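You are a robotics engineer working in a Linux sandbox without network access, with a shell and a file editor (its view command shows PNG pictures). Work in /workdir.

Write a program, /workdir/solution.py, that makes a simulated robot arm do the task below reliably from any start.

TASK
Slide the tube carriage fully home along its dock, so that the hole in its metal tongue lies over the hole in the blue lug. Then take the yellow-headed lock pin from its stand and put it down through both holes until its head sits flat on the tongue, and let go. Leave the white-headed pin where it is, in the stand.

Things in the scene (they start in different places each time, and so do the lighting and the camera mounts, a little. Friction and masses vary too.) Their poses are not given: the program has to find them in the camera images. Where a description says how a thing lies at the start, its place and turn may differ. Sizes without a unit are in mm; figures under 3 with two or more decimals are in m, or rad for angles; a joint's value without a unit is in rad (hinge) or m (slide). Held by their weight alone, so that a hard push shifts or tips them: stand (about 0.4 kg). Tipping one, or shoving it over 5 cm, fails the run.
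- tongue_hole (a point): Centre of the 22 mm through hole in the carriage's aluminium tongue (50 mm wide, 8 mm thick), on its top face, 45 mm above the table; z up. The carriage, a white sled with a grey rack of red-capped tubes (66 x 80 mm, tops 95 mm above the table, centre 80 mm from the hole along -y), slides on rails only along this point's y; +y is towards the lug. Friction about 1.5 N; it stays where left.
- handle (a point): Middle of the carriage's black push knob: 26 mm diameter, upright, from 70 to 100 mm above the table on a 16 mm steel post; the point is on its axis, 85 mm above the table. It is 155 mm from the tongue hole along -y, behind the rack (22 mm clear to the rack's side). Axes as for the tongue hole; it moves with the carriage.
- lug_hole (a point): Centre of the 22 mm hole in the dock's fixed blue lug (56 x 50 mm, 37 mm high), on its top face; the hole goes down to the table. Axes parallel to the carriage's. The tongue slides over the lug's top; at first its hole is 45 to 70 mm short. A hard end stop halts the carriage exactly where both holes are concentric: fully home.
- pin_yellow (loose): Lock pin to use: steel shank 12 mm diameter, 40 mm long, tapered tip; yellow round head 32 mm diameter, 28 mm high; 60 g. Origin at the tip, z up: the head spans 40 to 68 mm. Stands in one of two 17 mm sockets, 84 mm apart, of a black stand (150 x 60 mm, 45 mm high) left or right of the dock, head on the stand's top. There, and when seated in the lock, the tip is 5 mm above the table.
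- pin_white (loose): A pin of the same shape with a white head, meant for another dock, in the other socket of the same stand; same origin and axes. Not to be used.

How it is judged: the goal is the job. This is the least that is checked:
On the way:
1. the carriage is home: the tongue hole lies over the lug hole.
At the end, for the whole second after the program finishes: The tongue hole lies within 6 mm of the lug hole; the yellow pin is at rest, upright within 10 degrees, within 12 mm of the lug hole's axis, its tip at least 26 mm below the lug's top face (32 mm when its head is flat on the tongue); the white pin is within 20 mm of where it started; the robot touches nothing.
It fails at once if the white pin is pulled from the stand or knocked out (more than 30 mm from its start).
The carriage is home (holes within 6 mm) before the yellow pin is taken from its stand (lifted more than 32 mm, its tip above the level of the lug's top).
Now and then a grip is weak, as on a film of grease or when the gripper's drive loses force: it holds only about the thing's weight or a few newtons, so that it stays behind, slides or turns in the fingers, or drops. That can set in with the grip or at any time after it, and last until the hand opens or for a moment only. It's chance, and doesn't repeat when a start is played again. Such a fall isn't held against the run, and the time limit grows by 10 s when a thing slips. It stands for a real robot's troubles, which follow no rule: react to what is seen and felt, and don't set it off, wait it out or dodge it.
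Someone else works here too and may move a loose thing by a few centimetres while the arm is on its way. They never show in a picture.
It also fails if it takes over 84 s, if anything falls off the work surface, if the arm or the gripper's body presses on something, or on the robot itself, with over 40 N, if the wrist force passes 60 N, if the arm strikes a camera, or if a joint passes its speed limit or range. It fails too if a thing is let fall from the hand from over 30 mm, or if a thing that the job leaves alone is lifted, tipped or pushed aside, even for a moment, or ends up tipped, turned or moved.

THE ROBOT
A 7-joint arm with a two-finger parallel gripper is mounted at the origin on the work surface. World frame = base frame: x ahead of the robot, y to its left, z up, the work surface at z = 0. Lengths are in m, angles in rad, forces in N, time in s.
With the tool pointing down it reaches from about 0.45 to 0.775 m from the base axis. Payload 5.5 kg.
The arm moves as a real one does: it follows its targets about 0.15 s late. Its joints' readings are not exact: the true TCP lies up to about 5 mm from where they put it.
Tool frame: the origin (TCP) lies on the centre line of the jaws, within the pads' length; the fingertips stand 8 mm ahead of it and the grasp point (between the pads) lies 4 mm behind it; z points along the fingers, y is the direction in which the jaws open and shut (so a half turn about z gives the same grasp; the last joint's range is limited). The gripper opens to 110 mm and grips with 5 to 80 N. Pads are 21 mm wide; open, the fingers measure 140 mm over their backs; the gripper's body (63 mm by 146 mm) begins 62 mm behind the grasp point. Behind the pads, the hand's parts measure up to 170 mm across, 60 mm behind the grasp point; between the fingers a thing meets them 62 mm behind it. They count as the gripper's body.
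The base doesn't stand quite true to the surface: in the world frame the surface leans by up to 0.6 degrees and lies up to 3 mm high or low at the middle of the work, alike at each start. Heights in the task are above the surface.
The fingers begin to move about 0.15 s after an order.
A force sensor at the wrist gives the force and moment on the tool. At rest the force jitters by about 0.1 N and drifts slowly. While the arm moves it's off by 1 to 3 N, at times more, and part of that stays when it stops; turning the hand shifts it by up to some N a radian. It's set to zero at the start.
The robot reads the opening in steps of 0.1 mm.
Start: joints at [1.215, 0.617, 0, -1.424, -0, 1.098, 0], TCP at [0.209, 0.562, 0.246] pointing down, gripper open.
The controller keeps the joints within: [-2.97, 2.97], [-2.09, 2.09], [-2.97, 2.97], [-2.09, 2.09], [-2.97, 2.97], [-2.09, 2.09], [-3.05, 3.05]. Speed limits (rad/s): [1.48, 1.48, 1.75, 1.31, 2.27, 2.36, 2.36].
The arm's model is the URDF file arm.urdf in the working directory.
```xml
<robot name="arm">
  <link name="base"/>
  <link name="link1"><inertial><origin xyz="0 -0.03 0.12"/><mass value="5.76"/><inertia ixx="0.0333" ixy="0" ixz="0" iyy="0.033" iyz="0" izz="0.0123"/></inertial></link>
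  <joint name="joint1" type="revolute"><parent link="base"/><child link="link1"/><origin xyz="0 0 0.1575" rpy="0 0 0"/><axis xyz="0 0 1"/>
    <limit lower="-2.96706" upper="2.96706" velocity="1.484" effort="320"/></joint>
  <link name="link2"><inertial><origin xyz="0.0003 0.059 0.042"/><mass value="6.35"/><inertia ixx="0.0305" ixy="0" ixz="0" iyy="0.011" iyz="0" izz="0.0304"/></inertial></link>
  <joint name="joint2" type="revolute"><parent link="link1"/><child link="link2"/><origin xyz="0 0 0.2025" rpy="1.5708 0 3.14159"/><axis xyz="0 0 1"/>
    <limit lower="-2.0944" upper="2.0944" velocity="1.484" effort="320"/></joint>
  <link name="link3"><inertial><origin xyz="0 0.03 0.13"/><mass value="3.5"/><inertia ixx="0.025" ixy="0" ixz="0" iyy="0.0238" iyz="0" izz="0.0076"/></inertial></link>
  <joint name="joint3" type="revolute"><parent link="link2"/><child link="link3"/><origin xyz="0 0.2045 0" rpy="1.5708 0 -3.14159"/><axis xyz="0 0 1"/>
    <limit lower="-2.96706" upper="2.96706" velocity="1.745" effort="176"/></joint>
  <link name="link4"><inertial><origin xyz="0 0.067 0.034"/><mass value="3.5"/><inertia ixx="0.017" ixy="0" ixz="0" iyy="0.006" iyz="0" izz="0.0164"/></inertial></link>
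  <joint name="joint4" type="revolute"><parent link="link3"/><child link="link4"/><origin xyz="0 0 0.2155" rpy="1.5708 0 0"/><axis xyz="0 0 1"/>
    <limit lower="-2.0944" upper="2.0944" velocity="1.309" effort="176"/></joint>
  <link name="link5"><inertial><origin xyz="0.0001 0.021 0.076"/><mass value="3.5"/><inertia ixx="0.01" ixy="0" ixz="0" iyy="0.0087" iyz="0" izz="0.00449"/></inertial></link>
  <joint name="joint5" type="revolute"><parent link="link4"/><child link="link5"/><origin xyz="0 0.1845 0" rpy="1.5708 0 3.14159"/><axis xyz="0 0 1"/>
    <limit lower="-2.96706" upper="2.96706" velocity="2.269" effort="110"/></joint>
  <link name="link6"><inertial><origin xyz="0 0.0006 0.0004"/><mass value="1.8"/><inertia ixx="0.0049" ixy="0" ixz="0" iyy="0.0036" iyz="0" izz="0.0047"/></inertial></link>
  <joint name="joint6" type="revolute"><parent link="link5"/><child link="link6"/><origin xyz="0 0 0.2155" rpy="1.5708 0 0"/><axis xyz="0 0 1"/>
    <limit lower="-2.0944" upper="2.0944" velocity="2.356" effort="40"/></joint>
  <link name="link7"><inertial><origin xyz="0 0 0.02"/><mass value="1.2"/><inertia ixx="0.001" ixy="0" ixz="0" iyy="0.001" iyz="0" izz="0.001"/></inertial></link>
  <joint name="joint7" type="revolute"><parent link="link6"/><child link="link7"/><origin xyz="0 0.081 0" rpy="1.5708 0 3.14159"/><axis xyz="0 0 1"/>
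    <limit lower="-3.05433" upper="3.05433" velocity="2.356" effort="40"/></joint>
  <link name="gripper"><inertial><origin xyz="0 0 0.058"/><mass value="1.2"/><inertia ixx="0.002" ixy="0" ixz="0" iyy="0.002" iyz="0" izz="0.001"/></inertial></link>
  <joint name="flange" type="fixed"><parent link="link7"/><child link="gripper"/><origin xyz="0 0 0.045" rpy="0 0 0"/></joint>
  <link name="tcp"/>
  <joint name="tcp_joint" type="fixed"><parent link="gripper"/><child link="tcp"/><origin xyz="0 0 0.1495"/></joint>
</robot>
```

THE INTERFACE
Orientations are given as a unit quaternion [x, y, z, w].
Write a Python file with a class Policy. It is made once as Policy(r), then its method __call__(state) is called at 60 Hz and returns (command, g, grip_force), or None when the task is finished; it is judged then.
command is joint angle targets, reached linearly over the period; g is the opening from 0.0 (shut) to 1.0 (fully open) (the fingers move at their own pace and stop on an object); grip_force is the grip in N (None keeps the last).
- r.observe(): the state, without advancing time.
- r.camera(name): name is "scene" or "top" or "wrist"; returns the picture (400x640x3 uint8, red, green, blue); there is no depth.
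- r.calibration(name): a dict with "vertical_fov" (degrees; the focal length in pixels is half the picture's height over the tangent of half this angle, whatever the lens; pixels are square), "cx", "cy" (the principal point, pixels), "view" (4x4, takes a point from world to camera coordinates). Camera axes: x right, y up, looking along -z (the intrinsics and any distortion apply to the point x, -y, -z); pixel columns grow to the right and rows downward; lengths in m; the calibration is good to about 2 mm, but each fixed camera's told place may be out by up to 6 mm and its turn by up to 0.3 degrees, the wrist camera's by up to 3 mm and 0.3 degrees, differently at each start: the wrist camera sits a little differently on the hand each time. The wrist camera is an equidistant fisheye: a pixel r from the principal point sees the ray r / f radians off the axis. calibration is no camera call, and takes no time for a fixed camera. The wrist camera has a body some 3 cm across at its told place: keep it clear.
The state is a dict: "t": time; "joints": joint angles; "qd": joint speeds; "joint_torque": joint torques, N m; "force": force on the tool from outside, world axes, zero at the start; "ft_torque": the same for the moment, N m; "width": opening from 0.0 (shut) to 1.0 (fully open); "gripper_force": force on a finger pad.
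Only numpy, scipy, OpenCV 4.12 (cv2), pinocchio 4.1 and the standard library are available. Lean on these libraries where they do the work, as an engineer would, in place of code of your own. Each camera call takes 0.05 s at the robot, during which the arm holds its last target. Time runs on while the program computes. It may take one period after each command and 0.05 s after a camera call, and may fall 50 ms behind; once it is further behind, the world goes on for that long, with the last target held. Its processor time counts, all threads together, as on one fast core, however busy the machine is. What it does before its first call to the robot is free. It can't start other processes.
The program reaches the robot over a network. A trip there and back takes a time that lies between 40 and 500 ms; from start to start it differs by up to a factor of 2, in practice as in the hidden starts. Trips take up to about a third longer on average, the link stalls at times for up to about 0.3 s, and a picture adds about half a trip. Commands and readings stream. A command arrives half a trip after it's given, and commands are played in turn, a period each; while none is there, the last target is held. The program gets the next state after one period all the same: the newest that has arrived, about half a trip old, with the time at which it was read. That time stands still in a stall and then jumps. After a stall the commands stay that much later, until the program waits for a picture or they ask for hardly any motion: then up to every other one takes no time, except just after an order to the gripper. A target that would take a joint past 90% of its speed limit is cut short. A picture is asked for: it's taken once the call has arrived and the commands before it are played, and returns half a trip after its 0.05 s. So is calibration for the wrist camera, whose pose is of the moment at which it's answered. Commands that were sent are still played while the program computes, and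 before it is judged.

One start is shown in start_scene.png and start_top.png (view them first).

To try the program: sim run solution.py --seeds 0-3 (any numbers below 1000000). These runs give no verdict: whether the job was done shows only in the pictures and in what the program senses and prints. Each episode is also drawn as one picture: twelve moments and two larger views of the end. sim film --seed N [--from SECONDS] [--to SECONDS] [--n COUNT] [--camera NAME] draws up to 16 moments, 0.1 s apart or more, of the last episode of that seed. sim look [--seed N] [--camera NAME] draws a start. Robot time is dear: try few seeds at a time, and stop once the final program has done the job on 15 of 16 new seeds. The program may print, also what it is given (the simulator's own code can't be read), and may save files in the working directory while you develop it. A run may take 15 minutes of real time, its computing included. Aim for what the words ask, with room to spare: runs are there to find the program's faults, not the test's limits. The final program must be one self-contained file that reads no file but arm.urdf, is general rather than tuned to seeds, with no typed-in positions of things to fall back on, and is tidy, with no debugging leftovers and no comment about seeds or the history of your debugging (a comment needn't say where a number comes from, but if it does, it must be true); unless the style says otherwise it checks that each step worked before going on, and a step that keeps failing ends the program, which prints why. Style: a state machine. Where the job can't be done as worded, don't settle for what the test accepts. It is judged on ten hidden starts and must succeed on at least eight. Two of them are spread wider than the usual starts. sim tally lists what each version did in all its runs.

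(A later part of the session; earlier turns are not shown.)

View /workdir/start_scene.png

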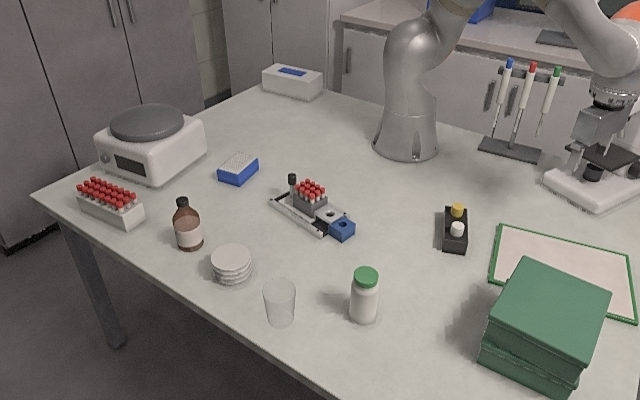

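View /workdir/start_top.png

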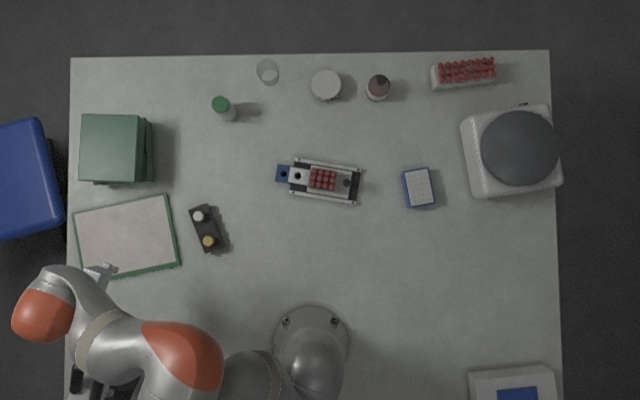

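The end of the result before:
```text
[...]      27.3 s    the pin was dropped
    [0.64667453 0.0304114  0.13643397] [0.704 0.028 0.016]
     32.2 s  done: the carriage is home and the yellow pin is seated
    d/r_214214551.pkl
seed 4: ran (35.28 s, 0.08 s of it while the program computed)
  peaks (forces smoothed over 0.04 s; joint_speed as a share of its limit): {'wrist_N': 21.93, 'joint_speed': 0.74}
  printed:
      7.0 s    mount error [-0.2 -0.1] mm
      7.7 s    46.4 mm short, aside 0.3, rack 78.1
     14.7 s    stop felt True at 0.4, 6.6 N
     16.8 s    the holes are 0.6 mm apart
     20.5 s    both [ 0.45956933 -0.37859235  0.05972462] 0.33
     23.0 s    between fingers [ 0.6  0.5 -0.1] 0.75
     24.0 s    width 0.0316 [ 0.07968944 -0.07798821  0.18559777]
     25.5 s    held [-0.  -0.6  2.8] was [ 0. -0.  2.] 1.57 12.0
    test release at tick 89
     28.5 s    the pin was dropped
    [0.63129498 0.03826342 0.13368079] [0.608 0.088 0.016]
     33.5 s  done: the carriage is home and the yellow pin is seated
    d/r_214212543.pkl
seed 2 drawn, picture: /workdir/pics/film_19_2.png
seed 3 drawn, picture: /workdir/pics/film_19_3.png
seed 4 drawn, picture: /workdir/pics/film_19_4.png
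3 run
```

```bash
cd /workdir; python3 -c "
import pickle,cv2,numpy as np
R=[]
for f in ('214212161','214214551','214212543'):
    P,L=pickle.load(open(f'd/r_{f}.pkl','rb')); R.append(np.hstack([p[1][...,::-1] for p in P[-3:]]))
cv2.imwrite('m.png',np.vstack(R))"; sim tally | tail -4
```

View /workdir/m.png

```text
version 3, dev.py: 3 runs, on seeds 0-2; peak wrist force 42 N, highest fall 0 mm, largest shift of a thing to be left alone 0 mm
version 4, dev.py: 8 runs, on seeds 3-10; peak wrist force 27 N, highest fall 0 mm, largest shift of a thing to be left alone 0 mm
version 5, dev.py: 3 runs, on seeds 2-4; peak wrist force 22 N, highest fall 66 mm, largest shift of a thing to be left alone 0 mm
The program as it stands hasn't run.
```

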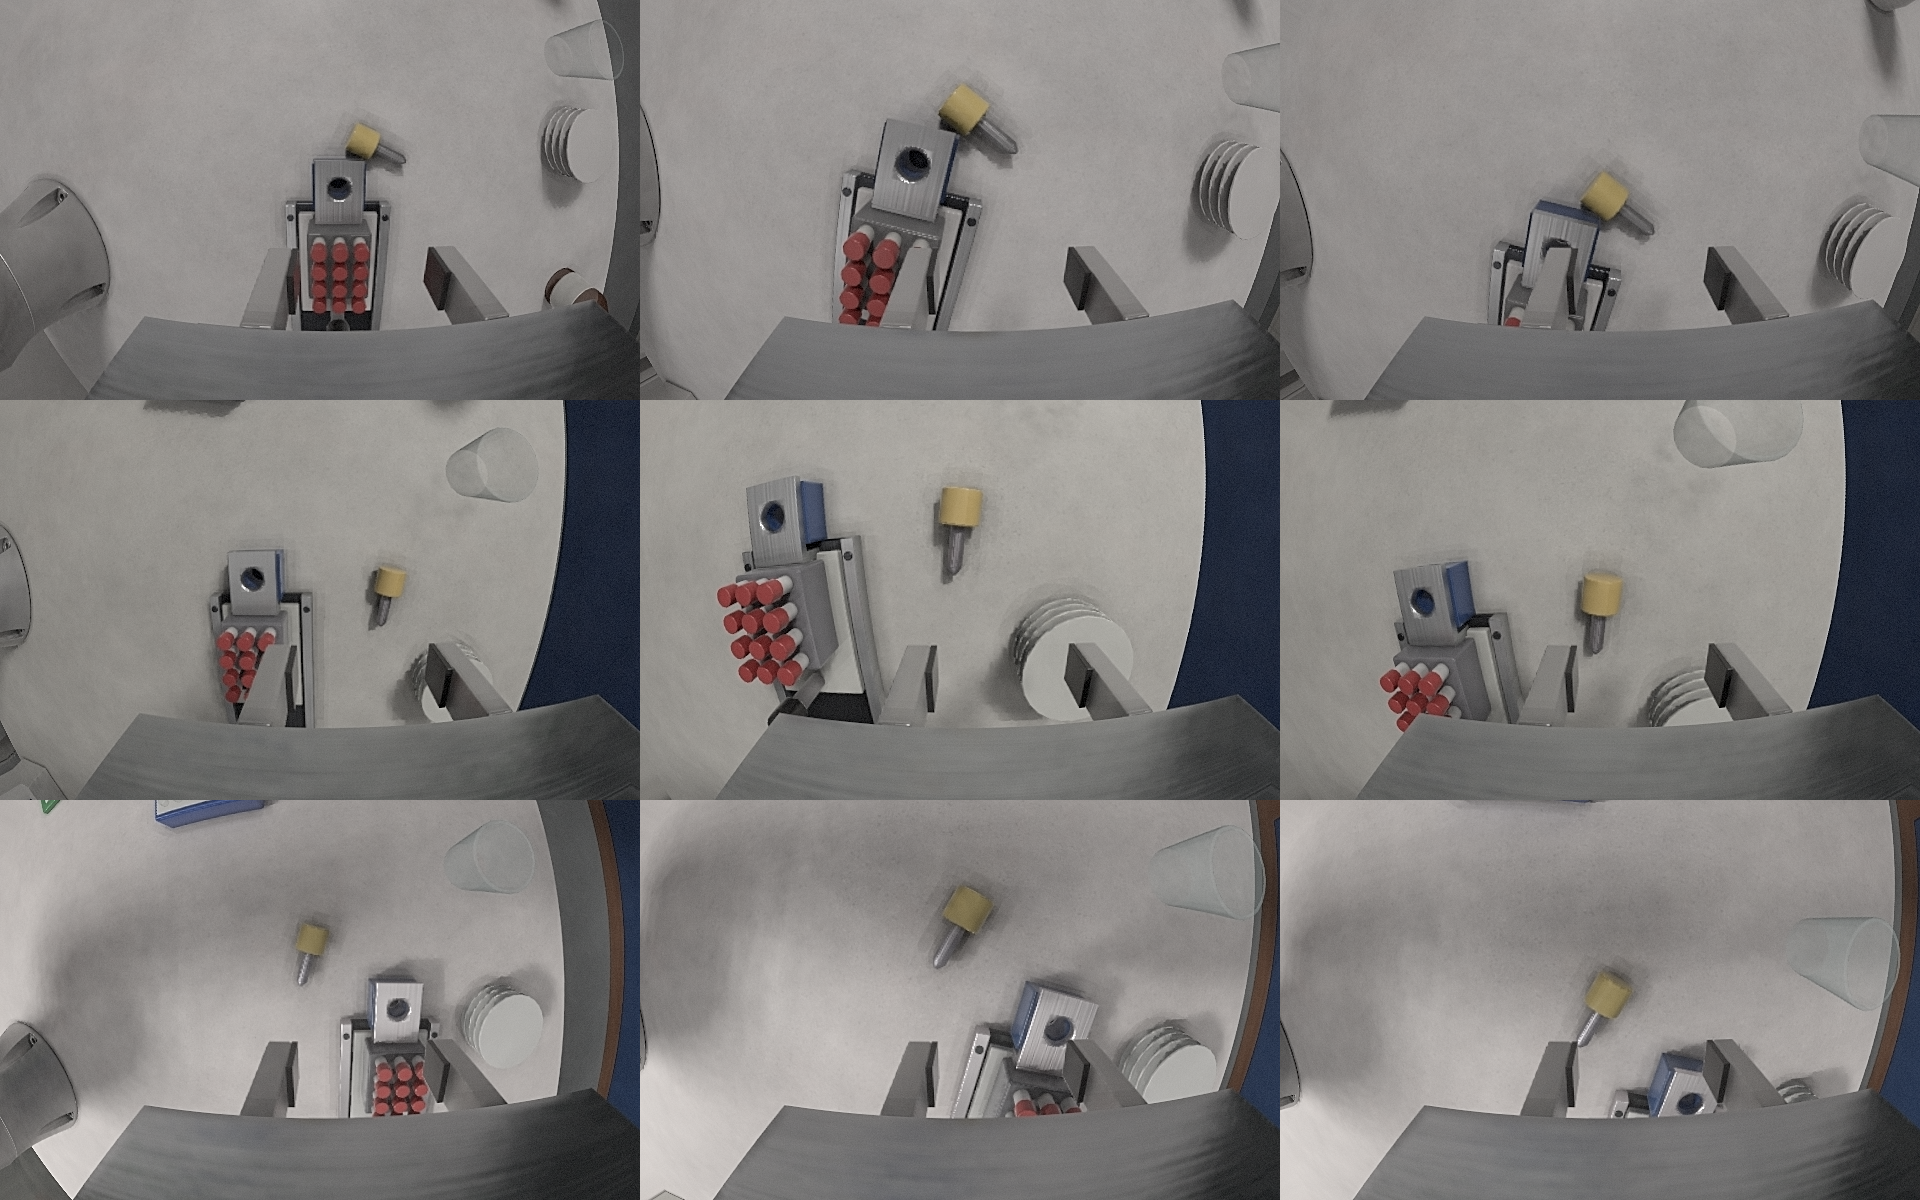

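```bash
cd /workdir; cat > an.py <<'E'
import pickle,glob,time
from solution import *
np.set_printoptions(precision=3,suppress=True)
def ax(az,el): return heading(az)*np.cos(el)-UP*np.sin(el)
for f in ('214212161','214214551','214212543'):
    P,L=pickle.load(open(f'd/r_{f}.pkl','rb')); V=[View(p[1],p[2],pin.SE3(p[3]),True) for p in P[-2:]]
    g=spot_head(V[0],.016); O=[head_outline(v,g,.03) for v in V]; print(f)
    for az in np.arange(8)*np.pi/4:
        def res(x):
            e=np.concatenate([outline_errors(v,o,g+x[:3]/1000,ax(x[4]/20,x[5]/20))-x[3] for v,o in zip(V,O)])
            return np.r_[.2*e/(1+e*e)**.25,x[3]/.3]
        t=time.time();r=least_squares(res,[0,0,0,0,az*20,2],max_nfev=30,xtol=1e-3,ftol=1e-3); print(g+r.x[:3]/1000,np.degrees(r.x[4:]/20),round(r.cost,2),time.time()-t)
R=[]
for f in sorted(glob.glob('d/r_2140*'))[:8]:
    P,L=pickle.load(open(f,'rb')); p=P[0]; v=View(p[1],p[2],pin.SE3(p[2]['view']).inverse(),False)
    pts,rgb=v.plan(np.array([.45,0,.02]),.6,.004)
    g=cv2.GaussianBlur(np.log(rgb.mean(-1)+.05),(0,0),1); e=np.hypot(*np.gradient(g))>.022
    im=(np.clip(rgb[...,::-1]*130,0,255)).astype('u1'); im[e]=(0,0,255); R.append(cv2.resize(im[::-1,::-1],None,fx=1.5,fy=1.5))
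R+=[R[0]*0]*(8-len(R))
cv2.imwrite('m.png',np.vstack([np.hstack(R[:4]),np.hstack(R[4:8])]))
P,L=pickle.load(open('d/r_214212161.pkl','rb')); p=P[3]; v=View(p[1],p[2],pin.SE3(p[3]),True)
lug=measure_lug_hole(v,np.array([.485,-.011,0]),1.33);print(lug)
pts,rgb=v.plan(at_height(lug-.1*heading(1.33),.012),.2,.0005,1.33); cv2.imwrite('m1.png',np.clip(rgb[...,::-1]*150,0,255).astype('u1'))
E
python3 an.py
```

View /workdir/m.png

View /workdir/m1.png

```text
214212161
[0.523 0.027 0.014] [-37.059  -4.391] 2.11 0.0614473819732666
[0.523 0.026 0.011] [51.719  5.994] 3.54 0.026886940002441406
[0.523 0.026 0.011] [52.076  6.011] 3.53 0.06047701835632324
[0.523 0.027 0.014] [142.513   4.431] 2.11 0.03643202781677246
[0.523 0.027 0.014] [142.935   4.394] 2.11 0.05330514907836914
[0.523 0.026 0.011] [231.812  -5.967] 3.53 0.03236746788024902
[0.523 0.026 0.011] [232.316  -6.027] 3.54 0.06259846687316895
[0.523 0.027 0.014] [322.109  -4.467] 2.11 0.026843786239624023
214214551
[0.7   0.029 0.019] [-7.269  4.853] 3.17 0.03995180130004883
[0.7   0.028 0.016] [83.792  4.395] 1.74 0.060848236083984375
[0.7   0.028 0.016] [83.89   4.385] 1.74 0.024456262588500977
[0.7   0.029 0.021] [172.137  -2.76 ] 2.92 0.06597614288330078
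[0.701 0.028 0.019] [174.763   4.737] 3.1 0.02492380142211914
[0.7   0.028 0.016] [263.769  -4.395] 1.74 0.052996158599853516
[0.7   0.028 0.016] [263.918  -4.368] 1.74 0.019168853759765625
[0.7   0.029 0.021] [352.094   2.756] 2.92 0.0595858097076416
214212543
[0.609 0.087 0.015] [-31.046  -1.496] 2.92 0.07930207252502441
[0.609 0.086 0.012] [59.602  5.659] 1.4 0.03392505645751953
[0.609 0.086 0.012] [59.652  5.662] 1.4 0.04197955131530762
[0.609 0.086 0.014] [147.978   5.23 ] 3.1 0.041899681091308594
[0.61  0.086 0.015] [149.356   7.603] 2.81 0.04808330535888672
[0.609 0.086 0.012] [239.517  -5.652] 1.4 0.0285947322845459
[0.609 0.086 0.012] [239.66   -5.662] 1.4 0.03728818893432617
[0.609 0.087 0.015] [328.602  -1.584] 2.92 0.03785991668701172
[ 0.486 -0.012  0.037]
```

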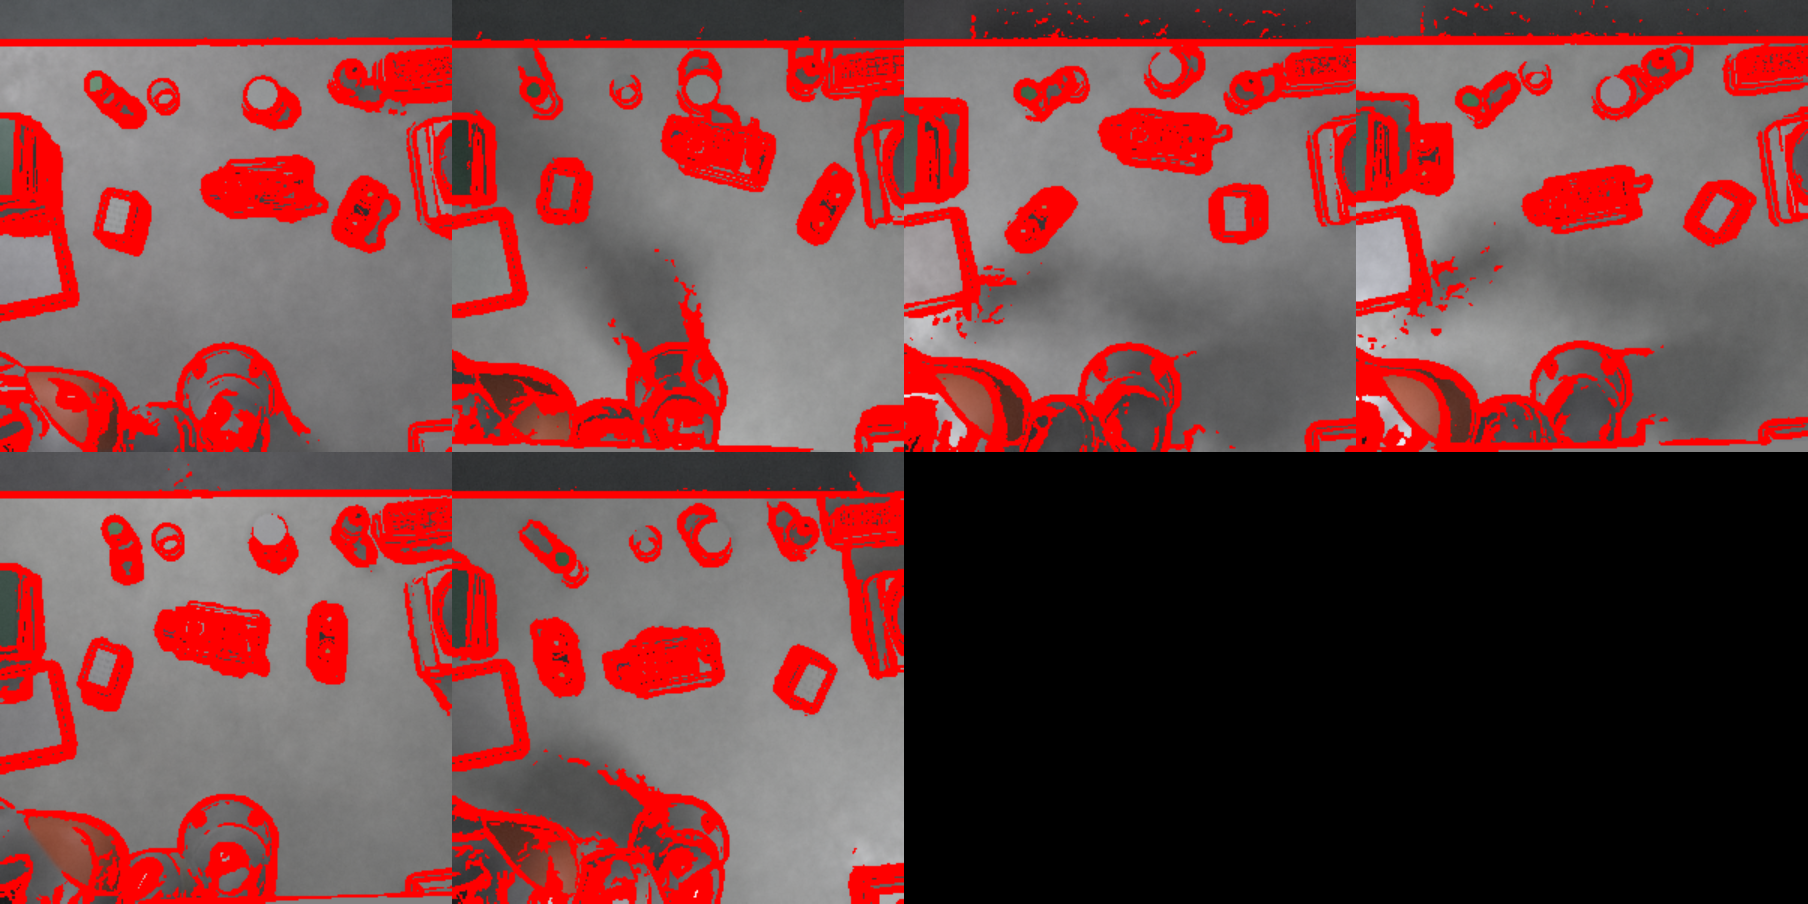

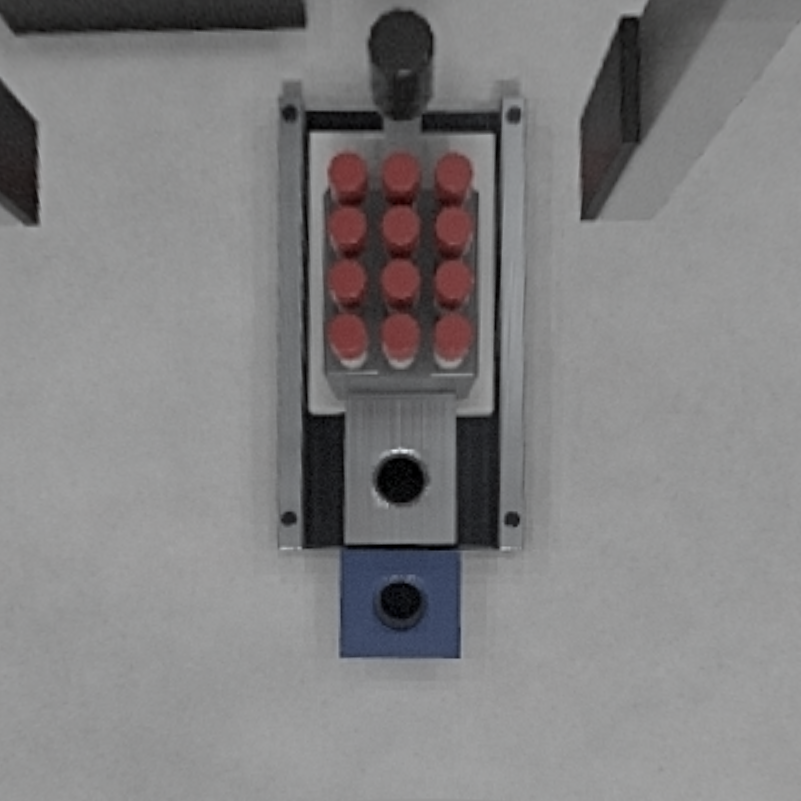

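```bash
cd /workdir; cp solution.py v1.py; python3 - <<'E'
s=open('solution.py').read()
def rep(a,b):
    global s
    assert s.count(a)==1,(s.count(a),a); s=s.replace(a,b)
def between(a,b,new):
    global s
    i=s.index(a); j=s.index(b,i) if b else len(s); s=s[:i]+new+s[j:]

rep("from collections import Counter, deque\n","from collections import Counter, deque\nfrom itertools import product\n")
rep("PAD_HALF_WIDTH = 0.0105\n","PAD_HALF_WIDTH, FINGER_THICKNESS = 0.0105, 0.015\nMAX_GRIP = 80.0\n")
rep("KNOB_HEIGHT, KNOB_BEHIND_HOLE, KNOB_DIAMETER = 0.085, 0.155, 0.026","KNOB_HEIGHT, KNOB_TOP, KNOB_BEHIND_HOLE, KNOB_DIAMETER = 0.085, 0.100, 0.155, 0.026")
rep("HEAD_RADIUS, HEAD_LENGTH, SHANK_LENGTH = 0.016, 0.028, 0.040","HEAD_RADIUS, HEAD_LENGTH, SHANK_RADIUS, SHANK_LENGTH = 0.016, 0.028, 0.006, 0.040")
rep("HEAD_TO_TIP = SHANK_LENGTH + HEAD_LENGTH / 2\n","HEAD_TO_TIP = SHANK_LENGTH + HEAD_LENGTH / 2\nCLUTTER_TOP = 0.15          # assumed for anything else on the table\n")
between("TRAVEL_HEIGHT =","CARRY_LIFT","TRAVEL_HEIGHT = 0.14        # TCP, clear of the dock and the stand\nTURN_HEIGHT = 0.19          # TCP, clear of them with a pin in the hand at any angle\n")
rep("HOME_TOLERANCE = 0.0025","HOME_TOLERANCE = 0.003\nLEAN = np.pi / 4            # of the tool, to take a lying pin so that it can be set upright")
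rep('''def within_reach(p):''','''def leaning_tool(axis, pitch, roll=0.0):
    """The tool across a lying pin: camera on the tip's side, pitched towards the head."""
    rotation = tool_down(bearing(axis))
    return pin.exp3(roll * axis) @ pin.exp3(-pitch * rotation[:, 1]) @ rotation


def within_reach(p):''')
rep('''        return np.array(path)


# ---------------------------------------------------------------- pictures''','''        return np.array(path)

    def sweep(self, seed, position, rotation):
        """A path that is straight in joint space, except that the TCP doesn't sag; or None."""
        goal = self.solve_afresh(position, rotation)
        if goal is None:
            return None
        path = []
        for q, height in zip(np.linspace(seed, goal, 13),
                             np.linspace(self.pose(seed).translation[2], position[2], 13)):
            pose = self.pose(q)
            path.append(self.solve(at_height(pose.translation, height), pose.rotation, q))
            if path[-1] is None or np.abs(path[-1] - q).max() > 0.6:
                return None
        return np.array(path)

    def can_descend(self, seed, position, rotation):
        """Whether the arm can sweep to above a pose and go straight down to it."""
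        above = at_height(position, TURN_HEIGHT)
        path = self.sweep(seed, above, rotation)
        if path is not None:
            path = self.follow(path[-1], np.linspace(above, position, 7)[1:], rotation)
        return path is not None and np.abs(path[:, 5]).min() > 0.25


# ---------------------------------------------------------------- pictures''')
rep('''    def plan(self, centre''','''    def moved_to(self, point, height):
        """The point at another height that is seen in the same direction."""
        ray = point - self.position
        return self.position + ray * (height - self.position[2]) / ray[2]

    def plan(self, centre''')
between("def measure_head(","# ---------------------------------------------------------------- the arm",'''def fit_head(views, outlines, guess, spread, axis, axis_spread):
    """The head's centre and axis that best fit the outlines, and the mean misfit in pixels.

    spread and axis_spread say how far guess (along each world axis) and axis are trusted.
    """
    first = unit(np.cross(axis, [0.6, 0.48, 0.64]))
    second = np.cross(axis, first)

    def unpack(x):
        return guess + x[:3] / 1000, unit(axis + (x[3] * first + x[4] * second) / 20)

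    def misfit(x):
        bloom = x[5]
        return np.concatenate([outline_errors(view, outline, *unpack(x)) - bloom
                               for view, outline in zip(views, outlines)])

    def residuals(x):
        errors = misfit(x)
        softened = errors / (1 + errors ** 2) ** 0.25
        return np.r_[0.2 * softened, x[:3] / 1000 / spread, x[3:5] / 20 / axis_spread, x[5] / 0.3]

    x = least_squares(residuals, np.zeros(6), max_nfev=30, xtol=1e-3, ftol=1e-3).x
    return *unpack(x), np.mean(np.abs(misfit(x)))


def measure_head(views, guess, spread, search=0.05):
    """The centre of the upright yellow head near guess, or None, and the misfit."""
    outlines = [head_outline(view, guess, search) for view in views]
    if any(outline is None for outline in outlines):
        return None, np.inf
    centre, _, misfit = fit_head(views, outlines, guess, spread, UP, 0.003)
    return centre, misfit


def measure_loose_head(views, guess):
    """Centre and axis (either way round) of the yellow head however it lies, and the misfit."""
    outlines = [head_outline(view, guess, 0.05) for view in views]
    if any(outline is None for outline in outlines):
        return None, None, np.inf
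    starts = [UP] + [heading(angle) for angle in np.arange(4) * np.pi / 4]
    return min((fit_head(views, outlines, guess, [0.1] * 3, axis, 0.6) for axis in starts),
               key=lambda fit: fit[2])


def shank_score(view, head, axis):
    """How clearly a rod with two straight edges sticks out of the head along axis."""
    across = unit(np.cross(axis, head - view.position))
    points = (head + np.linspace(0.021, 0.044, 20)[:, None, None] * axis
              + np.linspace(-0.009, 0.009, 19)[None, :, None] * across)
    slope = np.abs(np.diff(np.median(view.sample(points).mean(axis=-1), axis=0)))
    return np.sqrt(slope[:9].sum() * slope[9:].sum())


# ---------------------------------------------------------------- free space

def block_distance(points, centre, yaw, half_length, half_width):
    """Level distance from points to a rectangle."""
    along = np.abs((points - centre) @ heading(yaw)) - half_length
    across = np.abs((points - centre) @ heading(yaw + np.pi / 2)) - half_width
    return np.hypot(np.maximum(along, 0), np.maximum(across, 0))


def dock_blocks(lug, yaw):
    """The dock with the carriage home, as (centre, yaw, half length, half width, top)."""
    ahead = heading(yaw)
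    return [(lug - 0.138 * ahead, yaw, 0.114, 0.062, 0.035),
            (lug - 0.005 * ahead, yaw, 0.037, LUG_WIDTH / 2, TONGUE_TOP),
            (lug - RACK_BEHIND_HOLE * ahead, yaw, 0.040, 0.033, RACK_TOP),
            (lug - KNOB_BEHIND_HOLE * ahead, yaw, KNOB_DIAMETER / 2, KNOB_DIAMETER / 2, KNOB_TOP)]


def stand_blocks(yellow, white):
    """The stand and the white pin, as for dock_blocks."""
    yaw = bearing(white - yellow)
    return [((yellow + white) / 2, yaw, 0.077, 0.033, STAND_TOP),
            (white, yaw, HEAD_RADIUS + 0.005, HEAD_RADIUS + 0.005, STAND_TOP + HEAD_LENGTH)]


def hand_points(opening, camera):
    """Points on the fingers, the gripper's body, the camera and the wrist, in the tool frame."""
    inner, outer = opening / 2, opening / 2 + FINGER_THICKNESS
    fingers = product((-PAD_HALF_WIDTH, 0, PAD_HALF_WIDTH), (-outer, -inner, inner, outer),
                      (FINGERTIP, -0.01, -0.03, -0.05))
    body = product(np.linspace(-0.033, 0.033, 5), np.linspace(-0.076, 0.076, 11),
                   (-0.064, -0.095, -0.13))
    box = camera + np.array(list(product((-0.02, 0, 0.02), repeat=3)))
    wrist = [0.07 * heading(angle) - depth * UP
             for angle, depth in product(np.arange(12) * np.pi / 6, (0.16, 0.22, 0.28))]
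    return np.vstack([list(fingers), list(body), box, wrist])


class Bench:
    """What stands on the table: the dock and the stand as blocks, the rest as a map of edges."""

    STEP = 0.004

    def __init__(self, top_view, blocks):
        self.blocks = blocks
        points, rgb = top_view.plan(np.array([0.45, 0.0, 0.02]), 0.8, self.STEP)
        shade = cv2.GaussianBlur(np.log(rgb.mean(axis=-1) + 0.05), (0, 0), 1)
        clutter = np.hypot(*np.gradient(shade)) > 0.03
        for block in blocks:
            clutter &= block_distance(points, *block[:4]) > 0.05
        self.corner = points[0, 0, :2]
        self.clutter_gap = self.STEP * cv2.distanceTransform(
            (~clutter).astype(np.uint8), cv2.DIST_L2, 5) - 0.012

    def block_gap(self, points):
        """Level distance from points to the nearest block that reaches up to them."""
        return np.min([np.where(points[..., 2] < block[4] + 0.004,
                                block_distance(points, *block[:4]), 1.0)
                       for block in self.blocks], axis=0)

    def gap(self, points):
        """As block_gap, for everything on the table."""
        cells = np.rint((points[..., :2] - self.corner) / self.STEP).astype(int)
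        cells = np.clip(cells, 0, len(self.clutter_gap) - 1)
        clutter = self.clutter_gap[cells[..., 0], cells[..., 1]]
        return np.minimum(self.block_gap(points), np.where(points[..., 2] < CLUTTER_TOP, clutter, 1))

    def route(self, start, goal):
        """A short level curve for the hanging pin, well clear of things; or None."""
        ticks = np.arange(-0.4, 0.401, 0.025)
        bends = np.array([(x, y, 0.0) for x, y in product(ticks, ticks)])[:, None]
        u = np.linspace(0, 1, 31)[:, None]
        curves = start + u * (goal - start) + 2 * u * (1 - u) * bends
        ground = curves * [1, 1, 0]
        radius = np.linalg.norm(ground, axis=-1)
        allowed = np.all((self.gap(ground + (STAND_TOP + 0.01) * UP) > 0.028)
                         & (radius > REACH[0]) & (radius < REACH[1]), axis=1)
        if not allowed.any():
            return None
        steps = np.linalg.norm(np.diff(curves, axis=1), axis=-1)
        cost = np.sum(steps * (1 + 40 * np.maximum(0.07 - self.gap(ground[:, 1:]), 0)), axis=1)
        return curves[np.argmin(np.where(allowed, cost, np.inf)), 1:]


''')
rep('''        self.forces = deque(''','''        self.wanted_grip = None     # set while a fading grip is to be made good
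        self.forces = deque(''')
rep('''        self.forces.append(np.array(state["force"]))
''','''        self.forces.append(np.array(state["force"]))
        if self.wanted_grip is not None:
            if self.grip_is_below(self.wanted_grip):
                self.grip = MAX_GRIP
            elif not self.grip_is_below(MAX_GRIP):
                self.grip = self.wanted_grip

    def grip_is_below(self, force):
        return self.state["gripper_force"] < 0.75 * force
''')
between("    def swing(","    def line(",'''    def swing(self, position, rotation):
        """Move through free space, in joint space."""
        distance = np.linalg.norm(position - self.pose.translation)
        yield from self.play(self.kin.sweep(self.q, position, rotation), 0.5 + distance / 0.4)

''')
between("    def guarded(","    def close(",'''    def guarded(self, position, speed, limit, steady=False, stop=lambda: False):
        """Move in a line until the force against the motion rises by limit. True if cut short."""
        rest, direction = self.force, unit(position - self.pose.translation)

        def touched():
            change = self.force - rest
            return -change @ direction > limit or np.linalg.norm(change) > CRASH_FORCE or stop()

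        return ((yield from self.line(position, speed=speed, stop=touched, steady=steady))
                or (yield from self.settle(touched)))

    def rise(self, height, speed=0.2):
        here = self.pose.translation
        if here[2] < height - 0.001:
            yield from self.line(at_height(here, height), speed=speed)

''')
rep('''        self.opening = opening
        for _ in range(int(2.5 * RATE)):
            if self.width > opening - 0.006:''','''        self.opening, self.grip, self.wanted_grip = opening, PIN_GRIP, None
        for _ in range(int(2.5 * RATE)):
            if self.width > opening - 0.005:''')
between("class Policy:",None,'''class Policy:
    def __init__(self, r):
        self.arm = Arm(r)
        self.bench = None
        self.lug = self.hole = self.dock_yaw = None     # the two holes and the way home
        self.level = 0.0                                # the table's height at the dock
        self.head = None                                # centre of the yellow head
        self.axis = None                                # head to tip, when the pin is lying
        self.held = None                                # the head's centre in the tool frame
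        self.visits = Counter()
        self.machine = self.run()

    def __call__(self, state):
        self.arm.update(state)
        try:
            next(self.machine)
        except StopIteration:
            return None
        return self.arm.q, self.arm.opening / FULL_OPENING, self.arm.grip

    def say(self, text):
        print(f"{self.arm.state['t']:5.1f} s  {text}")

    def run(self):
        state = self.survey
        try:
            while state is not None:
                name = state.__name__
                self.visits[name] += 1
                if self.visits[name] > MAX_VISITS:
                    raise StepFailed(f"{name} was tried {MAX_VISITS} times")
                self.say(name)
                state = yield from state()
            self.say("done: the carriage is home and the yellow pin is seated")
        except StepFailed as failure:
            self.say(f"giving up: {failure}")

    def retry(self, why, state):
        self.say(f"  {why}")
        return state

    # ------------------------------------------------------------ the carriage

    def survey(self):
        """Find the dock, the stand and the clutter roughly."""
        yield
        view = self.arm.look_from_top()
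        dock, head = spot_dock(view), spot_head(view, HEAD_HEIGHT + HEAD_LENGTH / 2)
        if dock is None or head is None:
            return self.retry("the dock or the yellow pin isn't in the top picture", self.survey)
        self.lug, self.dock_yaw = dock
        self.head = at_height(head, HEAD_HEIGHT)
        self.bench = Bench(view, dock_blocks(*dock) + stand_blocks(head, find_white_pin(view, head)))
        return self.calibrate_camera

    def calibrate_camera(self):
        """See the tongue hole from opposite sides: a mismatch is the camera mount's error."""
        arm, ahead = self.arm, heading(self.dock_yaw)
        height = SURVEY_HEIGHT + 0.015 * (self.visits["calibrate_camera"] - 1)
        holes, rotations = [], []
        for yaw in (self.dock_yaw + np.pi, self.dock_yaw):
            yield from arm.swing(*arm.camera_over(self.lug - 0.03 * ahead, yaw, height))
            holes.append(measure_tongue_hole((yield from arm.look()), self.lug - 0.06 * ahead))
            rotations.append(arm.pose.rotation[:2, :2])
            if holes[-1] is None:
                return self.retry("the tongue hole isn't seen", self.calibrate_camera)
        error = np.linalg.solve(rotations[0] - rotations[1], (holes[1] - holes[0])[:2])
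        if np.linalg.norm(error) > 0.008:
            return self.retry("the two pictures disagree", self.calibrate_camera)
        arm.mount.translation += at_height(error, 0.0)
        return self.measure_dock

    def measure_dock(self):
        """Measure both holes, the direction of the rails and the table's height."""
        arm, ahead = self.arm, heading(self.dock_yaw)
        view = yield from arm.look()
        hole = measure_tongue_hole(view, self.lug - 0.06 * ahead)
        rack = None if hole is None else measure_rack(view, hole - RACK_BEHIND_HOLE * ahead)
        lug = None if rack is None else measure_lug_hole(view, self.lug, bearing(hole - rack))
        if lug is None or abs((hole - lug) @ heading(bearing(lug - rack) + np.pi / 2)) > 0.003:
            yield from arm.line(arm.pose.translation - 0.005 * ahead + 0.015 * UP)
            return self.retry("the dock isn't seen clearly", self.measure_dock)

        def spacing_error(level):
            spacing = flat_distance(*(view.moved_to(p, p[2] + level) for p in (hole, rack)))
            return abs(spacing - RACK_BEHIND_HOLE)

        self.level = min(np.arange(-0.009, 0.0091, 0.0005), key=spacing_error)
        self.lug, self.hole, rack = (view.moved_to(p, p[2] + self.level) for p in (lug, hole, rack))
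        self.dock_yaw = bearing(self.lug - rack)
        self.say(f"  the carriage is {flat_distance(self.lug, self.hole) * 1000:.1f} mm short")
        return self.grip_knob

    def grip_knob(self):
        arm, ahead = self.arm, heading(self.dock_yaw)
        along = (self.hole - self.lug) @ ahead - KNOB_BEHIND_HOLE
        knob = at_height(self.lug + along * ahead, self.level + KNOB_HEIGHT + 0.003)
        arm.opening = OPENING
        yield from arm.swing(at_height(knob, 0.13), tool_down(grip_yaw(knob, self.dock_yaw)))
        if (yield from arm.guarded(knob, 0.07, 10.0)):
            return self.retry("the fingers met something beside the knob", self.check_home)
        width = yield from arm.close(KNOB_GRIP)
        if abs(width - KNOB_DIAMETER) > 0.006:
            yield from arm.open()
            return self.retry(f"no knob in the hand ({width * 1000:.0f} mm)", self.check_home)
        return self.slide

    def slide(self):
        """Slide most of the way briskly, then creep up to the end stop."""
        arm, ahead = self.arm, heading(self.dock_yaw)
        travel = (self.lug - self.hole) @ ahead
        home, width = arm.pose.translation + travel * ahead, arm.width

        def slipping():
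            return arm.grip_is_below(KNOB_GRIP) or arm.width < width - 0.001

        stopped = travel > 0.005 and (
            yield from arm.guarded(home - 0.004 * ahead, 0.06, 10.0, stop=slipping))
        if not stopped:
            stopped = yield from arm.guarded(home + 0.006 * ahead, 0.005, CONTACT_FORCE, True,
                                             slipping)
        if slipping():
            self.say("  the grip on the knob went weak")
        elif not stopped:
            self.say("  the end stop wasn't felt")
        yield from arm.open()
        return self.check_home

    def check_home(self):
        arm, ahead = self.arm, heading(self.dock_yaw)
        height = TRAVEL_HEIGHT + 0.015 * self.visits["check_home"]
        yield from arm.rise(0.13)
        yield from arm.swing(*arm.camera_over(self.lug, grip_yaw(self.lug, self.dock_yaw), height))
        view = yield from arm.look()
        for guess in (self.lug, self.lug - 0.05 * ahead):
            hole = measure_tongue_hole(view, guess)
            if hole is not None:
                self.hole = view.moved_to(hole, TONGUE_TOP + self.level)
                self.say(f"  the holes are {flat_distance(self.hole, self.lug) * 1000:.1f} mm apart")
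                short = (self.lug - self.hole) @ ahead
                return self.locate_pin if short < HOME_TOLERANCE else self.grip_knob
        return self.retry("the tongue hole isn't seen", self.check_home)

    # ------------------------------------------------------------ the pin

    def view_head(self, guess):
        """Triangulate the upright head from two places, ending above it.

        Returns its centre, or None, and the first picture.
        """
        arm = self.arm
        yaw = grip_yaw(guess, self.dock_yaw)
        yield from arm.rise(0.13)
        yield from arm.swing(within_reach(at_height(guess - 0.05 * heading(yaw), 0.17)),
                             tool_down(yaw))
        first = yield from arm.look()
        head, misfit = measure_head([first], guess, [0.1, 0.1, 0.002], search=0.08)
        if misfit > 2.0:
            return None, first
        yield from arm.swing(within_reach(head + 0.06 * UP), tool_down(yaw))
        head, misfit = measure_head([first, (yield from arm.look())], head, [0.1, 0.1, 0.01])
        print("DBG", head, misfit, self.level)
        if misfit > 1.3 or abs(head[2] - HEAD_HEIGHT - self.level) > 0.014:
            return None, first
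        return head, first

    def locate_pin(self):
        head, view = yield from self.view_head(self.head)
        if head is None:
            return self.retry("the yellow pin isn't standing where it was", self.search_pin)
        self.head = head
        self.bench.blocks = (dock_blocks(self.hole, self.dock_yaw)
                             + stand_blocks(head, find_white_pin(view, head)))
        return self.grip_pin

    def close_on_pin(self, diameter):
        """Grip the pin where it is so thick. False, with the hand open again, if it's missed."""
        arm = self.arm
        opening = arm.opening
        if abs((yield from arm.close(PIN_GRIP)) - diameter) > 0.004:
            yield from arm.open(opening)
            return False
        arm.wanted_grip = PIN_GRIP
        self.held = arm.pose.actInv(self.head) * [1, 0, 1]
        return True

    def pin_is_lost(self):
        return self.arm.width < SHANK_RADIUS * 1.5

    def head_is_lost(self):
        return self.arm.width < HEAD_RADIUS * 1.6

    def see_held_pin(self):
        """Measure how far the upright pin has slid between the pads; returns that distance."""
        view = yield from self.arm.look()
        pose = self.arm.pose
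        expected = pose.act(self.held)
        head, misfit = measure_head([view], expected, [0.0005, 0.0005, 0.02], search=0.02)
        print("DBG held", None if head is None else np.round((head - expected) * 1000, 1), misfit, self.arm.state["gripper_force"])
        if misfit > 4.0:
            return 0.0
        self.held = pose.actInv(at_height(expected, head[2]))
        return expected[2] - head[2]

    def dropped(self):
        self.head = at_height(self.arm.sensed_pose.translation, HEAD_RADIUS)
        return self.retry("the pin was dropped", self.search_pin)

    def grip_pin(self):
        """Straddle the head, check that it is still there, and close."""
        arm = self.arm
        grasp = self.head + 0.003 * UP
        if (yield from arm.guarded(grasp, 0.08, 8.0)):
            return self.retry("the fingers met something beside the pin", self.locate_pin)
        head, misfit = measure_head([(yield from arm.look())], self.head, [0.1, 0.1, 0.0005])
        print("DBG between", None if head is None else np.round((head - self.head) * 1000, 1), misfit)
        if misfit > 3.0 or flat_distance(head, self.head) > 0.012:
            return self.retry("the pin has been moved", self.locate_pin)
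        if flat_distance(head, self.head) > 0.002:
            self.head = at_height(head, self.head[2])
            yield from arm.line(at_height(head, grasp[2]), speed=0.03)
        if not (yield from self.close_on_pin(2 * HEAD_RADIUS)):
            return self.retry("the fingers missed the pin", self.locate_pin)
        return self.lift_pin

    def lift_pin(self):
        """Draw the pin out of its socket; put it back for a new grip if this one is poor."""
        arm = self.arm
        yield from arm.line(arm.pose.translation + CARRY_LIFT * UP, speed=0.09,
                            stop=self.head_is_lost)
        slid = yield from self.see_held_pin()
        if self.head_is_lost():
            yield from arm.open()
            return self.retry("the pin slipped out of the hand", self.locate_pin)
        if slid > 0.007 or arm.grip_is_below(PIN_GRIP):
            back = self.head + 0.004 * UP - arm.pose.rotation @ self.held
            yield from arm.guarded(back, 0.07, CONTACT_FORCE, stop=self.head_is_lost)
            yield from arm.open()
            return self.retry("the grip on the pin is poor", self.locate_pin)
        return self.carry_pin

    def carry_pin(self):
        """Carry the pin low, round the things in the way or else over them, to above the holes."""
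        arm = self.arm
        rotation = tool_down(grip_yaw(self.hole, self.dock_yaw))
        start = arm.pose.translation
        goal = at_height(self.hole - rotation @ self.held, start[2])
        route = self.bench.route(start, goal)
        path = None if route is None else arm.kin.follow(arm.q, route, rotation)
        if path is None:
            yield from arm.rise(TURN_HEIGHT)
            route = np.array([arm.pose.translation, at_height(goal, TURN_HEIGHT)])
            path = arm.kin.sweep(arm.q, route[1], rotation)
        length = np.linalg.norm(np.diff(route, axis=0), axis=1).sum()
        if (yield from arm.play(path, 0.5 + length / 0.2, stop=self.head_is_lost)):
            return self.dropped()
        return self.insert_pin

    def insert_pin(self):
        """Lower the pin through the holes until its head is felt on the tongue, and let go."""
        arm = self.arm
        rotation = arm.pose.rotation
        shift = (0.0, 0.005, -0.005, 0.01, -0.01)[self.visits["missed"] % 5]
        fingertips = FINGERTIP * abs(rotation[2, 2]) + PAD_HALF_WIDTH * abs(rotation[2, 0])
        lowest = self.hole[2] + fingertips + 0.002
        yield from self.see_held_pin()
        if self.head_is_lost():
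            return self.dropped()
        seated = (self.hole + HEAD_LENGTH / 2 * UP - rotation @ self.held
                  + shift * np.cross(rotation[:, 1], UP))
        yield from arm.line(seated + (SHANK_LENGTH + 0.01) * UP, speed=0.09)
        blocked = yield from arm.guarded(at_height(seated, max(seated[2], lowest) + 0.007), 0.035,
                                         CONTACT_FORCE, stop=self.head_is_lost)
        if not blocked:
            arm.grip, arm.wanted_grip = PIN_GRIP, None
            felt = yield from arm.guarded(at_height(seated, max(seated[2] - 0.008, lowest)), 0.006,
                                          4.0, True, self.head_is_lost)
            print("DBG felt", felt, (arm.sensed_pose.translation - seated)[2] * 1000)
        elif arm.sensed_pose.translation[2] > seated[2] + 0.02 and not self.head_is_lost():
            self.visits["missed"] += 1
            yield from arm.line(seated + CARRY_LIFT * UP, speed=0.09)
            return self.retry("the pin met something on its way down", self.insert_pin)
        yield from arm.open()
        return self.check_lock

    def check_lock(self):
        self.head = self.hole + HEAD_LENGTH / 2 * UP
        head, _ = yield from self.view_head(self.head)
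        if head is None or flat_distance(head, self.head) > 0.008:
            return self.retry("the pin isn't standing in the lock", self.search_pin)
        proud = head[2] - self.head[2]
        self.say(f"  the head is {flat_distance(head, self.head) * 1000:.1f} mm off the axis "
                 f"and {proud * 1000:+.1f} mm from its expected height")
        if proud > 0.006:
            self.head = head
            return self.retry("the head isn't down on the tongue", self.grip_pin)
        return None

    # ------------------------------------------------------------ a pin that has gone astray

    def search_pin(self):
        """Look for the yellow head near where it was lost, or else from the top camera."""
        arm = self.arm
        yield from arm.open()
        yield from arm.rise(0.13)
        yaw = grip_yaw(self.head, self.dock_yaw)
        yield from arm.swing(within_reach(at_height(self.head, SURVEY_HEIGHT)), tool_down(yaw))
        height = (HEAD_RADIUS + HEAD_HEIGHT) / 2
        head = spot_head((yield from arm.look()), height)
        if head is None:
            aside = bearing(self.head) + (0.9 if self.visits["search_pin"] % 2 else -0.9)
            aside = np.clip(aside, -1.2, 1.2)
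            yield from arm.swing(at_height(0.5 * heading(aside), 0.3), tool_down(aside))
            yield from arm.pause(0.4)
            head = spot_head(arm.look_from_top(), height)
        if head is None:
            return self.retry("the yellow pin is nowhere to be seen", self.search_pin)
        self.head = head
        return self.inspect_pin

    def inspect_pin(self):
        """Measure from two places how the pin stands or lies."""
        arm = self.arm
        yaw = grip_yaw(self.head, self.dock_yaw)
        clear = self.bench.gap(at_height(self.head, KNOB_TOP + 0.01)) > 0.11
        views = []
        yield from arm.rise(0.13)
        for back in (0.075, 0.0):
            place = at_height(self.head - back * heading(yaw), TRAVEL_HEIGHT if clear else 0.17)
            yield from arm.swing(within_reach(place), tool_down(yaw))
            views.append((yield from arm.look()))
        head, axis, misfit = measure_loose_head(views, self.head)
        print("DBG loose", head, axis, misfit)
        if misfit > 1.5:
            return self.retry("the pin isn't seen clearly", self.search_pin)
        self.head = head
        if abs(head[2] - HEAD_HEIGHT - self.level) < 0.014 and abs(axis[2]) > 0.8:
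            return self.check_lock if flat_distance(head, self.hole) < 0.012 else self.locate_pin
        if abs(axis[2]) > 0.6:
            raise StepFailed("the pin has come to rest on end, where it can't be taken")
        if abs(axis[2]) < 0.2:
            axis = heading(bearing(axis))

        def evidence(way):
            free = self.bench.block_gap(head + 0.04 * way + 0.008 * UP) > 0
            return (1.0 if free else 0.2) * sum(shank_score(view, head, way) for view in views)

        print("DBG ends", evidence(axis), evidence(-axis))
        self.axis = max((axis, -axis), key=evidence)
        return self.shift_pin if self.righting_grasp(head, self.axis) is None else self.right_pin

    def fits(self, position, rotation, opening, floor):
        """Whether the hand can come down to a pose without touching anything."""
        points = position + hand_points(opening, self.arm.mount.translation) @ rotation.T
        return (points[:, 2].min() > floor + 0.0045
                and self.bench.gap(points - self.level * UP).min() > 0.003
                and self.arm.kin.can_descend(self.arm.q, position, rotation))

    def righting_grasp(self, head, axis):
        """The leaning grasp on a lying pin's head that can also hold it upright; or None."""
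        grasp = head + 0.003 * UP - 0.006 * axis, leaning_tool(axis, LEAN), 0.05
        return grasp if axis[2] == 0 and self.fits(*grasp, head[2] - HEAD_RADIUS) else None

    def take_lying_pin(self, position, rotation, opening, diameter):
        """Grip the lying pin and lift it. False if that fails."""
        arm = self.arm
        arm.opening = opening
        yield from arm.swing(at_height(position, TURN_HEIGHT), rotation)
        yield from arm.line(position + 0.035 * UP)
        if ((yield from arm.guarded(position, 0.04, 6.0))
                or not (yield from self.close_on_pin(diameter))):
            yield from arm.rise(0.13)
            return False
        yield from arm.rise(TURN_HEIGHT, 0.15)
        return not self.pin_is_lost()

    def shift_pin(self):
        """Take the lying pin any way that fits and lay it where the leaning grasp does."""
        arm, head, axis = self.arm, self.head, self.axis
        grips = ((0.0, 2 * HEAD_RADIUS), (0.033, 2 * SHANK_RADIUS), (0.043, 2 * SHANK_RADIUS))
        for pitch, roll, (along, diameter), way in product(
                (0.0, 0.35, -0.35, 0.7, -0.7), (0.0, 0.15, -0.15), grips, (1, -1)):
            position = head + along * axis + 0.003 * UP
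            rotation, opening = leaning_tool(way * axis, pitch, roll), diameter + 0.014
            if self.fits(position, rotation, opening, head[2] - HEAD_RADIUS):
                place = self.find_place(position - head, rotation, opening)
                if place is not None:
                    break
        else:
            raise StepFailed("the pin lies where the hand can't get at it")
        if not (yield from self.take_lying_pin(position, rotation, opening, diameter)):
            return self.retry("the lying pin wasn't picked up", self.search_pin)
        spot, turn = place
        position = spot + turn @ (position - head) + 0.003 * UP
        yield from arm.swing(at_height(position, TURN_HEIGHT), turn @ rotation)
        if self.pin_is_lost():
            return self.dropped()
        yield from arm.line(position + 0.02 * UP)
        yield from arm.guarded(position, 0.03, CONTACT_FORCE)
        yield from arm.open(opening)
        yield from arm.rise(0.13)
        arm.opening, self.head = OPENING, spot
        return self.inspect_pin

    def find_place(self, offset, rotation, opening):
        """A free spot for the head and a turn of the pin that allow the leaning grasp; or None."""
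        spots = np.array([at_height(radius * heading(angle), HEAD_RADIUS + self.level)
                          for radius, angle in product(np.arange(0.46, 0.69, 0.03),
                                                       np.arange(-0.9, 0.91, 0.06))])
        room = self.bench.gap(spots)
        cost = np.linalg.norm(spots - self.head, axis=1) + 8 * np.maximum(0.1 - room, 0)
        for index in np.argsort(cost)[:25]:
            spot = spots[index]
            for angle in sorted(np.arange(-3, 5) * np.pi / 4, key=abs):
                turn, axis = pin.exp3(angle * UP), heading(bearing(self.axis) + angle)
                if (self.bench.gap(spot + HEAD_TO_TIP * axis) > 0.025
                        and all(self.righting_grasp(spot + 0.015 * side * np.cross(axis, UP), axis)
                                for side in (-1, 1))
                        and self.fits(spot + turn @ offset, turn @ rotation, opening, self.level)):
                    return spot, turn
        return None

    def right_pin(self):
        """Take the lying pin with a leaning hand, and lean the other way to hold it upright."""
        arm = self.arm
        grasp = self.righting_grasp(self.head, self.axis)
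        if not (yield from self.take_lying_pin(*grasp, 2 * HEAD_RADIUS)):
            return self.retry("the lying pin wasn't picked up", self.search_pin)
        for turn in (0.0, 0.3, -0.3, 0.6, -0.6, 0.9, -0.9):
            rotation = leaning_tool(heading(self.dock_yaw + turn), LEAN - np.pi / 2)
            seated = self.hole + HEAD_LENGTH / 2 * UP - rotation @ self.held
            if self.fits(seated, rotation, OPENING, self.level):
                break
        else:
            raise StepFailed("the leaning hand has no room at the lock")
        yield from arm.swing(at_height(seated, TURN_HEIGHT), rotation)
        if self.head_is_lost():
            return self.dropped()
        yield from arm.line(seated + CARRY_LIFT * UP)
        return self.insert_pin
''')
open('solution.py','w').write(s)
E
cat > an.py <<'E'
import pickle,glob,time
from solution import *
np.set_printoptions(precision=3,suppress=True)
R=leaning_tool(heading(0),LEAN); print(R, 'axis in tool',R.T@heading(0)); print(leaning_tool(heading(1),LEAN-np.pi/2)@R.T@heading(0))
for f in ('214212161','214214551','214212543'):
    P,L=pickle.load(open(f'd/r_{f}.pkl','rb')); V=[View(p[1],p[2],pin.SE3(p[3]),True) for p in P[-2:]]
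    g=spot_head(V[0],.037); t=time.time(); h,a,m=measure_loose_head(V,g); print(h,a,m,time.time()-t); a=heading(bearing(a))
    print([[round(shank_score(v,h,w),2) for v in V] for w in (a,-a)])
for f in sorted(glob.glob('d/r_2140*')):
    P,L=pickle.load(open(f,'rb')); V=[View(p[1],p[2],pin.SE3(p[3]),True) for p in P[5:7]]
    g=spot_head(V[0],.059); print(measure_loose_head(V,g),measure_head(V,g,[.1,.1,.01]))
E
python3 an.py
```

```text
[[-0.707  0.     0.707]
 [-0.     1.    -0.   ]
 [-0.707  0.    -0.707]] axis in tool [-0.707  0.     0.707]
[ 0.  0. -1.]
[0.523 0.027 0.014] [-0.79   0.608 -0.077] 0.6380323107943657 0.31780409812927246
[[np.float32(0.04), np.float32(0.07)], [np.float32(0.46), np.float32(0.35)]]
[0.7   0.028 0.016] [ 0.102  0.992 -0.077] 0.5221295207011233 0.27316713333129883
[[np.float32(0.07), np.float32(0.05)], [np.float32(0.52), np.float32(0.45)]]
[0.609 0.086 0.013] [ 0.497  0.862 -0.098] 0.4621330921081133 0.23232293128967285
[[np.float32(0.05), np.float32(0.06)], [np.float32(0.41), np.float32(0.79)]]
(array([ 0.531, -0.37 ,  0.063]), array([-0.037,  0.029,  0.999]), np.float64(0.4841366455533311)) (array([ 0.531, -0.37 ,  0.062]), np.float64(0.5263735051067775))
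(array([ 0.459, -0.379,  0.06 ]), array([0.01 , 0.037, 0.999]), np.float64(0.26069444557058086)) (array([ 0.46 , -0.379,  0.06 ]), np.float64(0.3699816586468335))
(array([0.5  , 0.22 , 0.056]), array([-0.004,  0.052,  0.999]), np.float64(0.2555750944736366)) (array([0.5  , 0.22 , 0.056]), np.float64(0.4048070096760063))
(array([0.582, 0.403, 0.058]), array([-0.005,  0.046,  0.999]), np.float64(0.2882839398279903)) (array([0.583, 0.403, 0.058]), np.float64(0.40649365844764623))
(array([ 0.516, -0.265,  0.061]), array([-0.045,  0.086,  0.995]), np.float64(0.3703912112453774)) (array([ 0.516, -0.264,  0.06 ]), np.float64(0.5256533483622445))
(array([0.461, 0.305, 0.057]), array([-0.025,  0.085,  0.996]), np.float64(0.254903756494249)) (array([0.461, 0.305, 0.057]), np.float64(0.5298507673454907))
```

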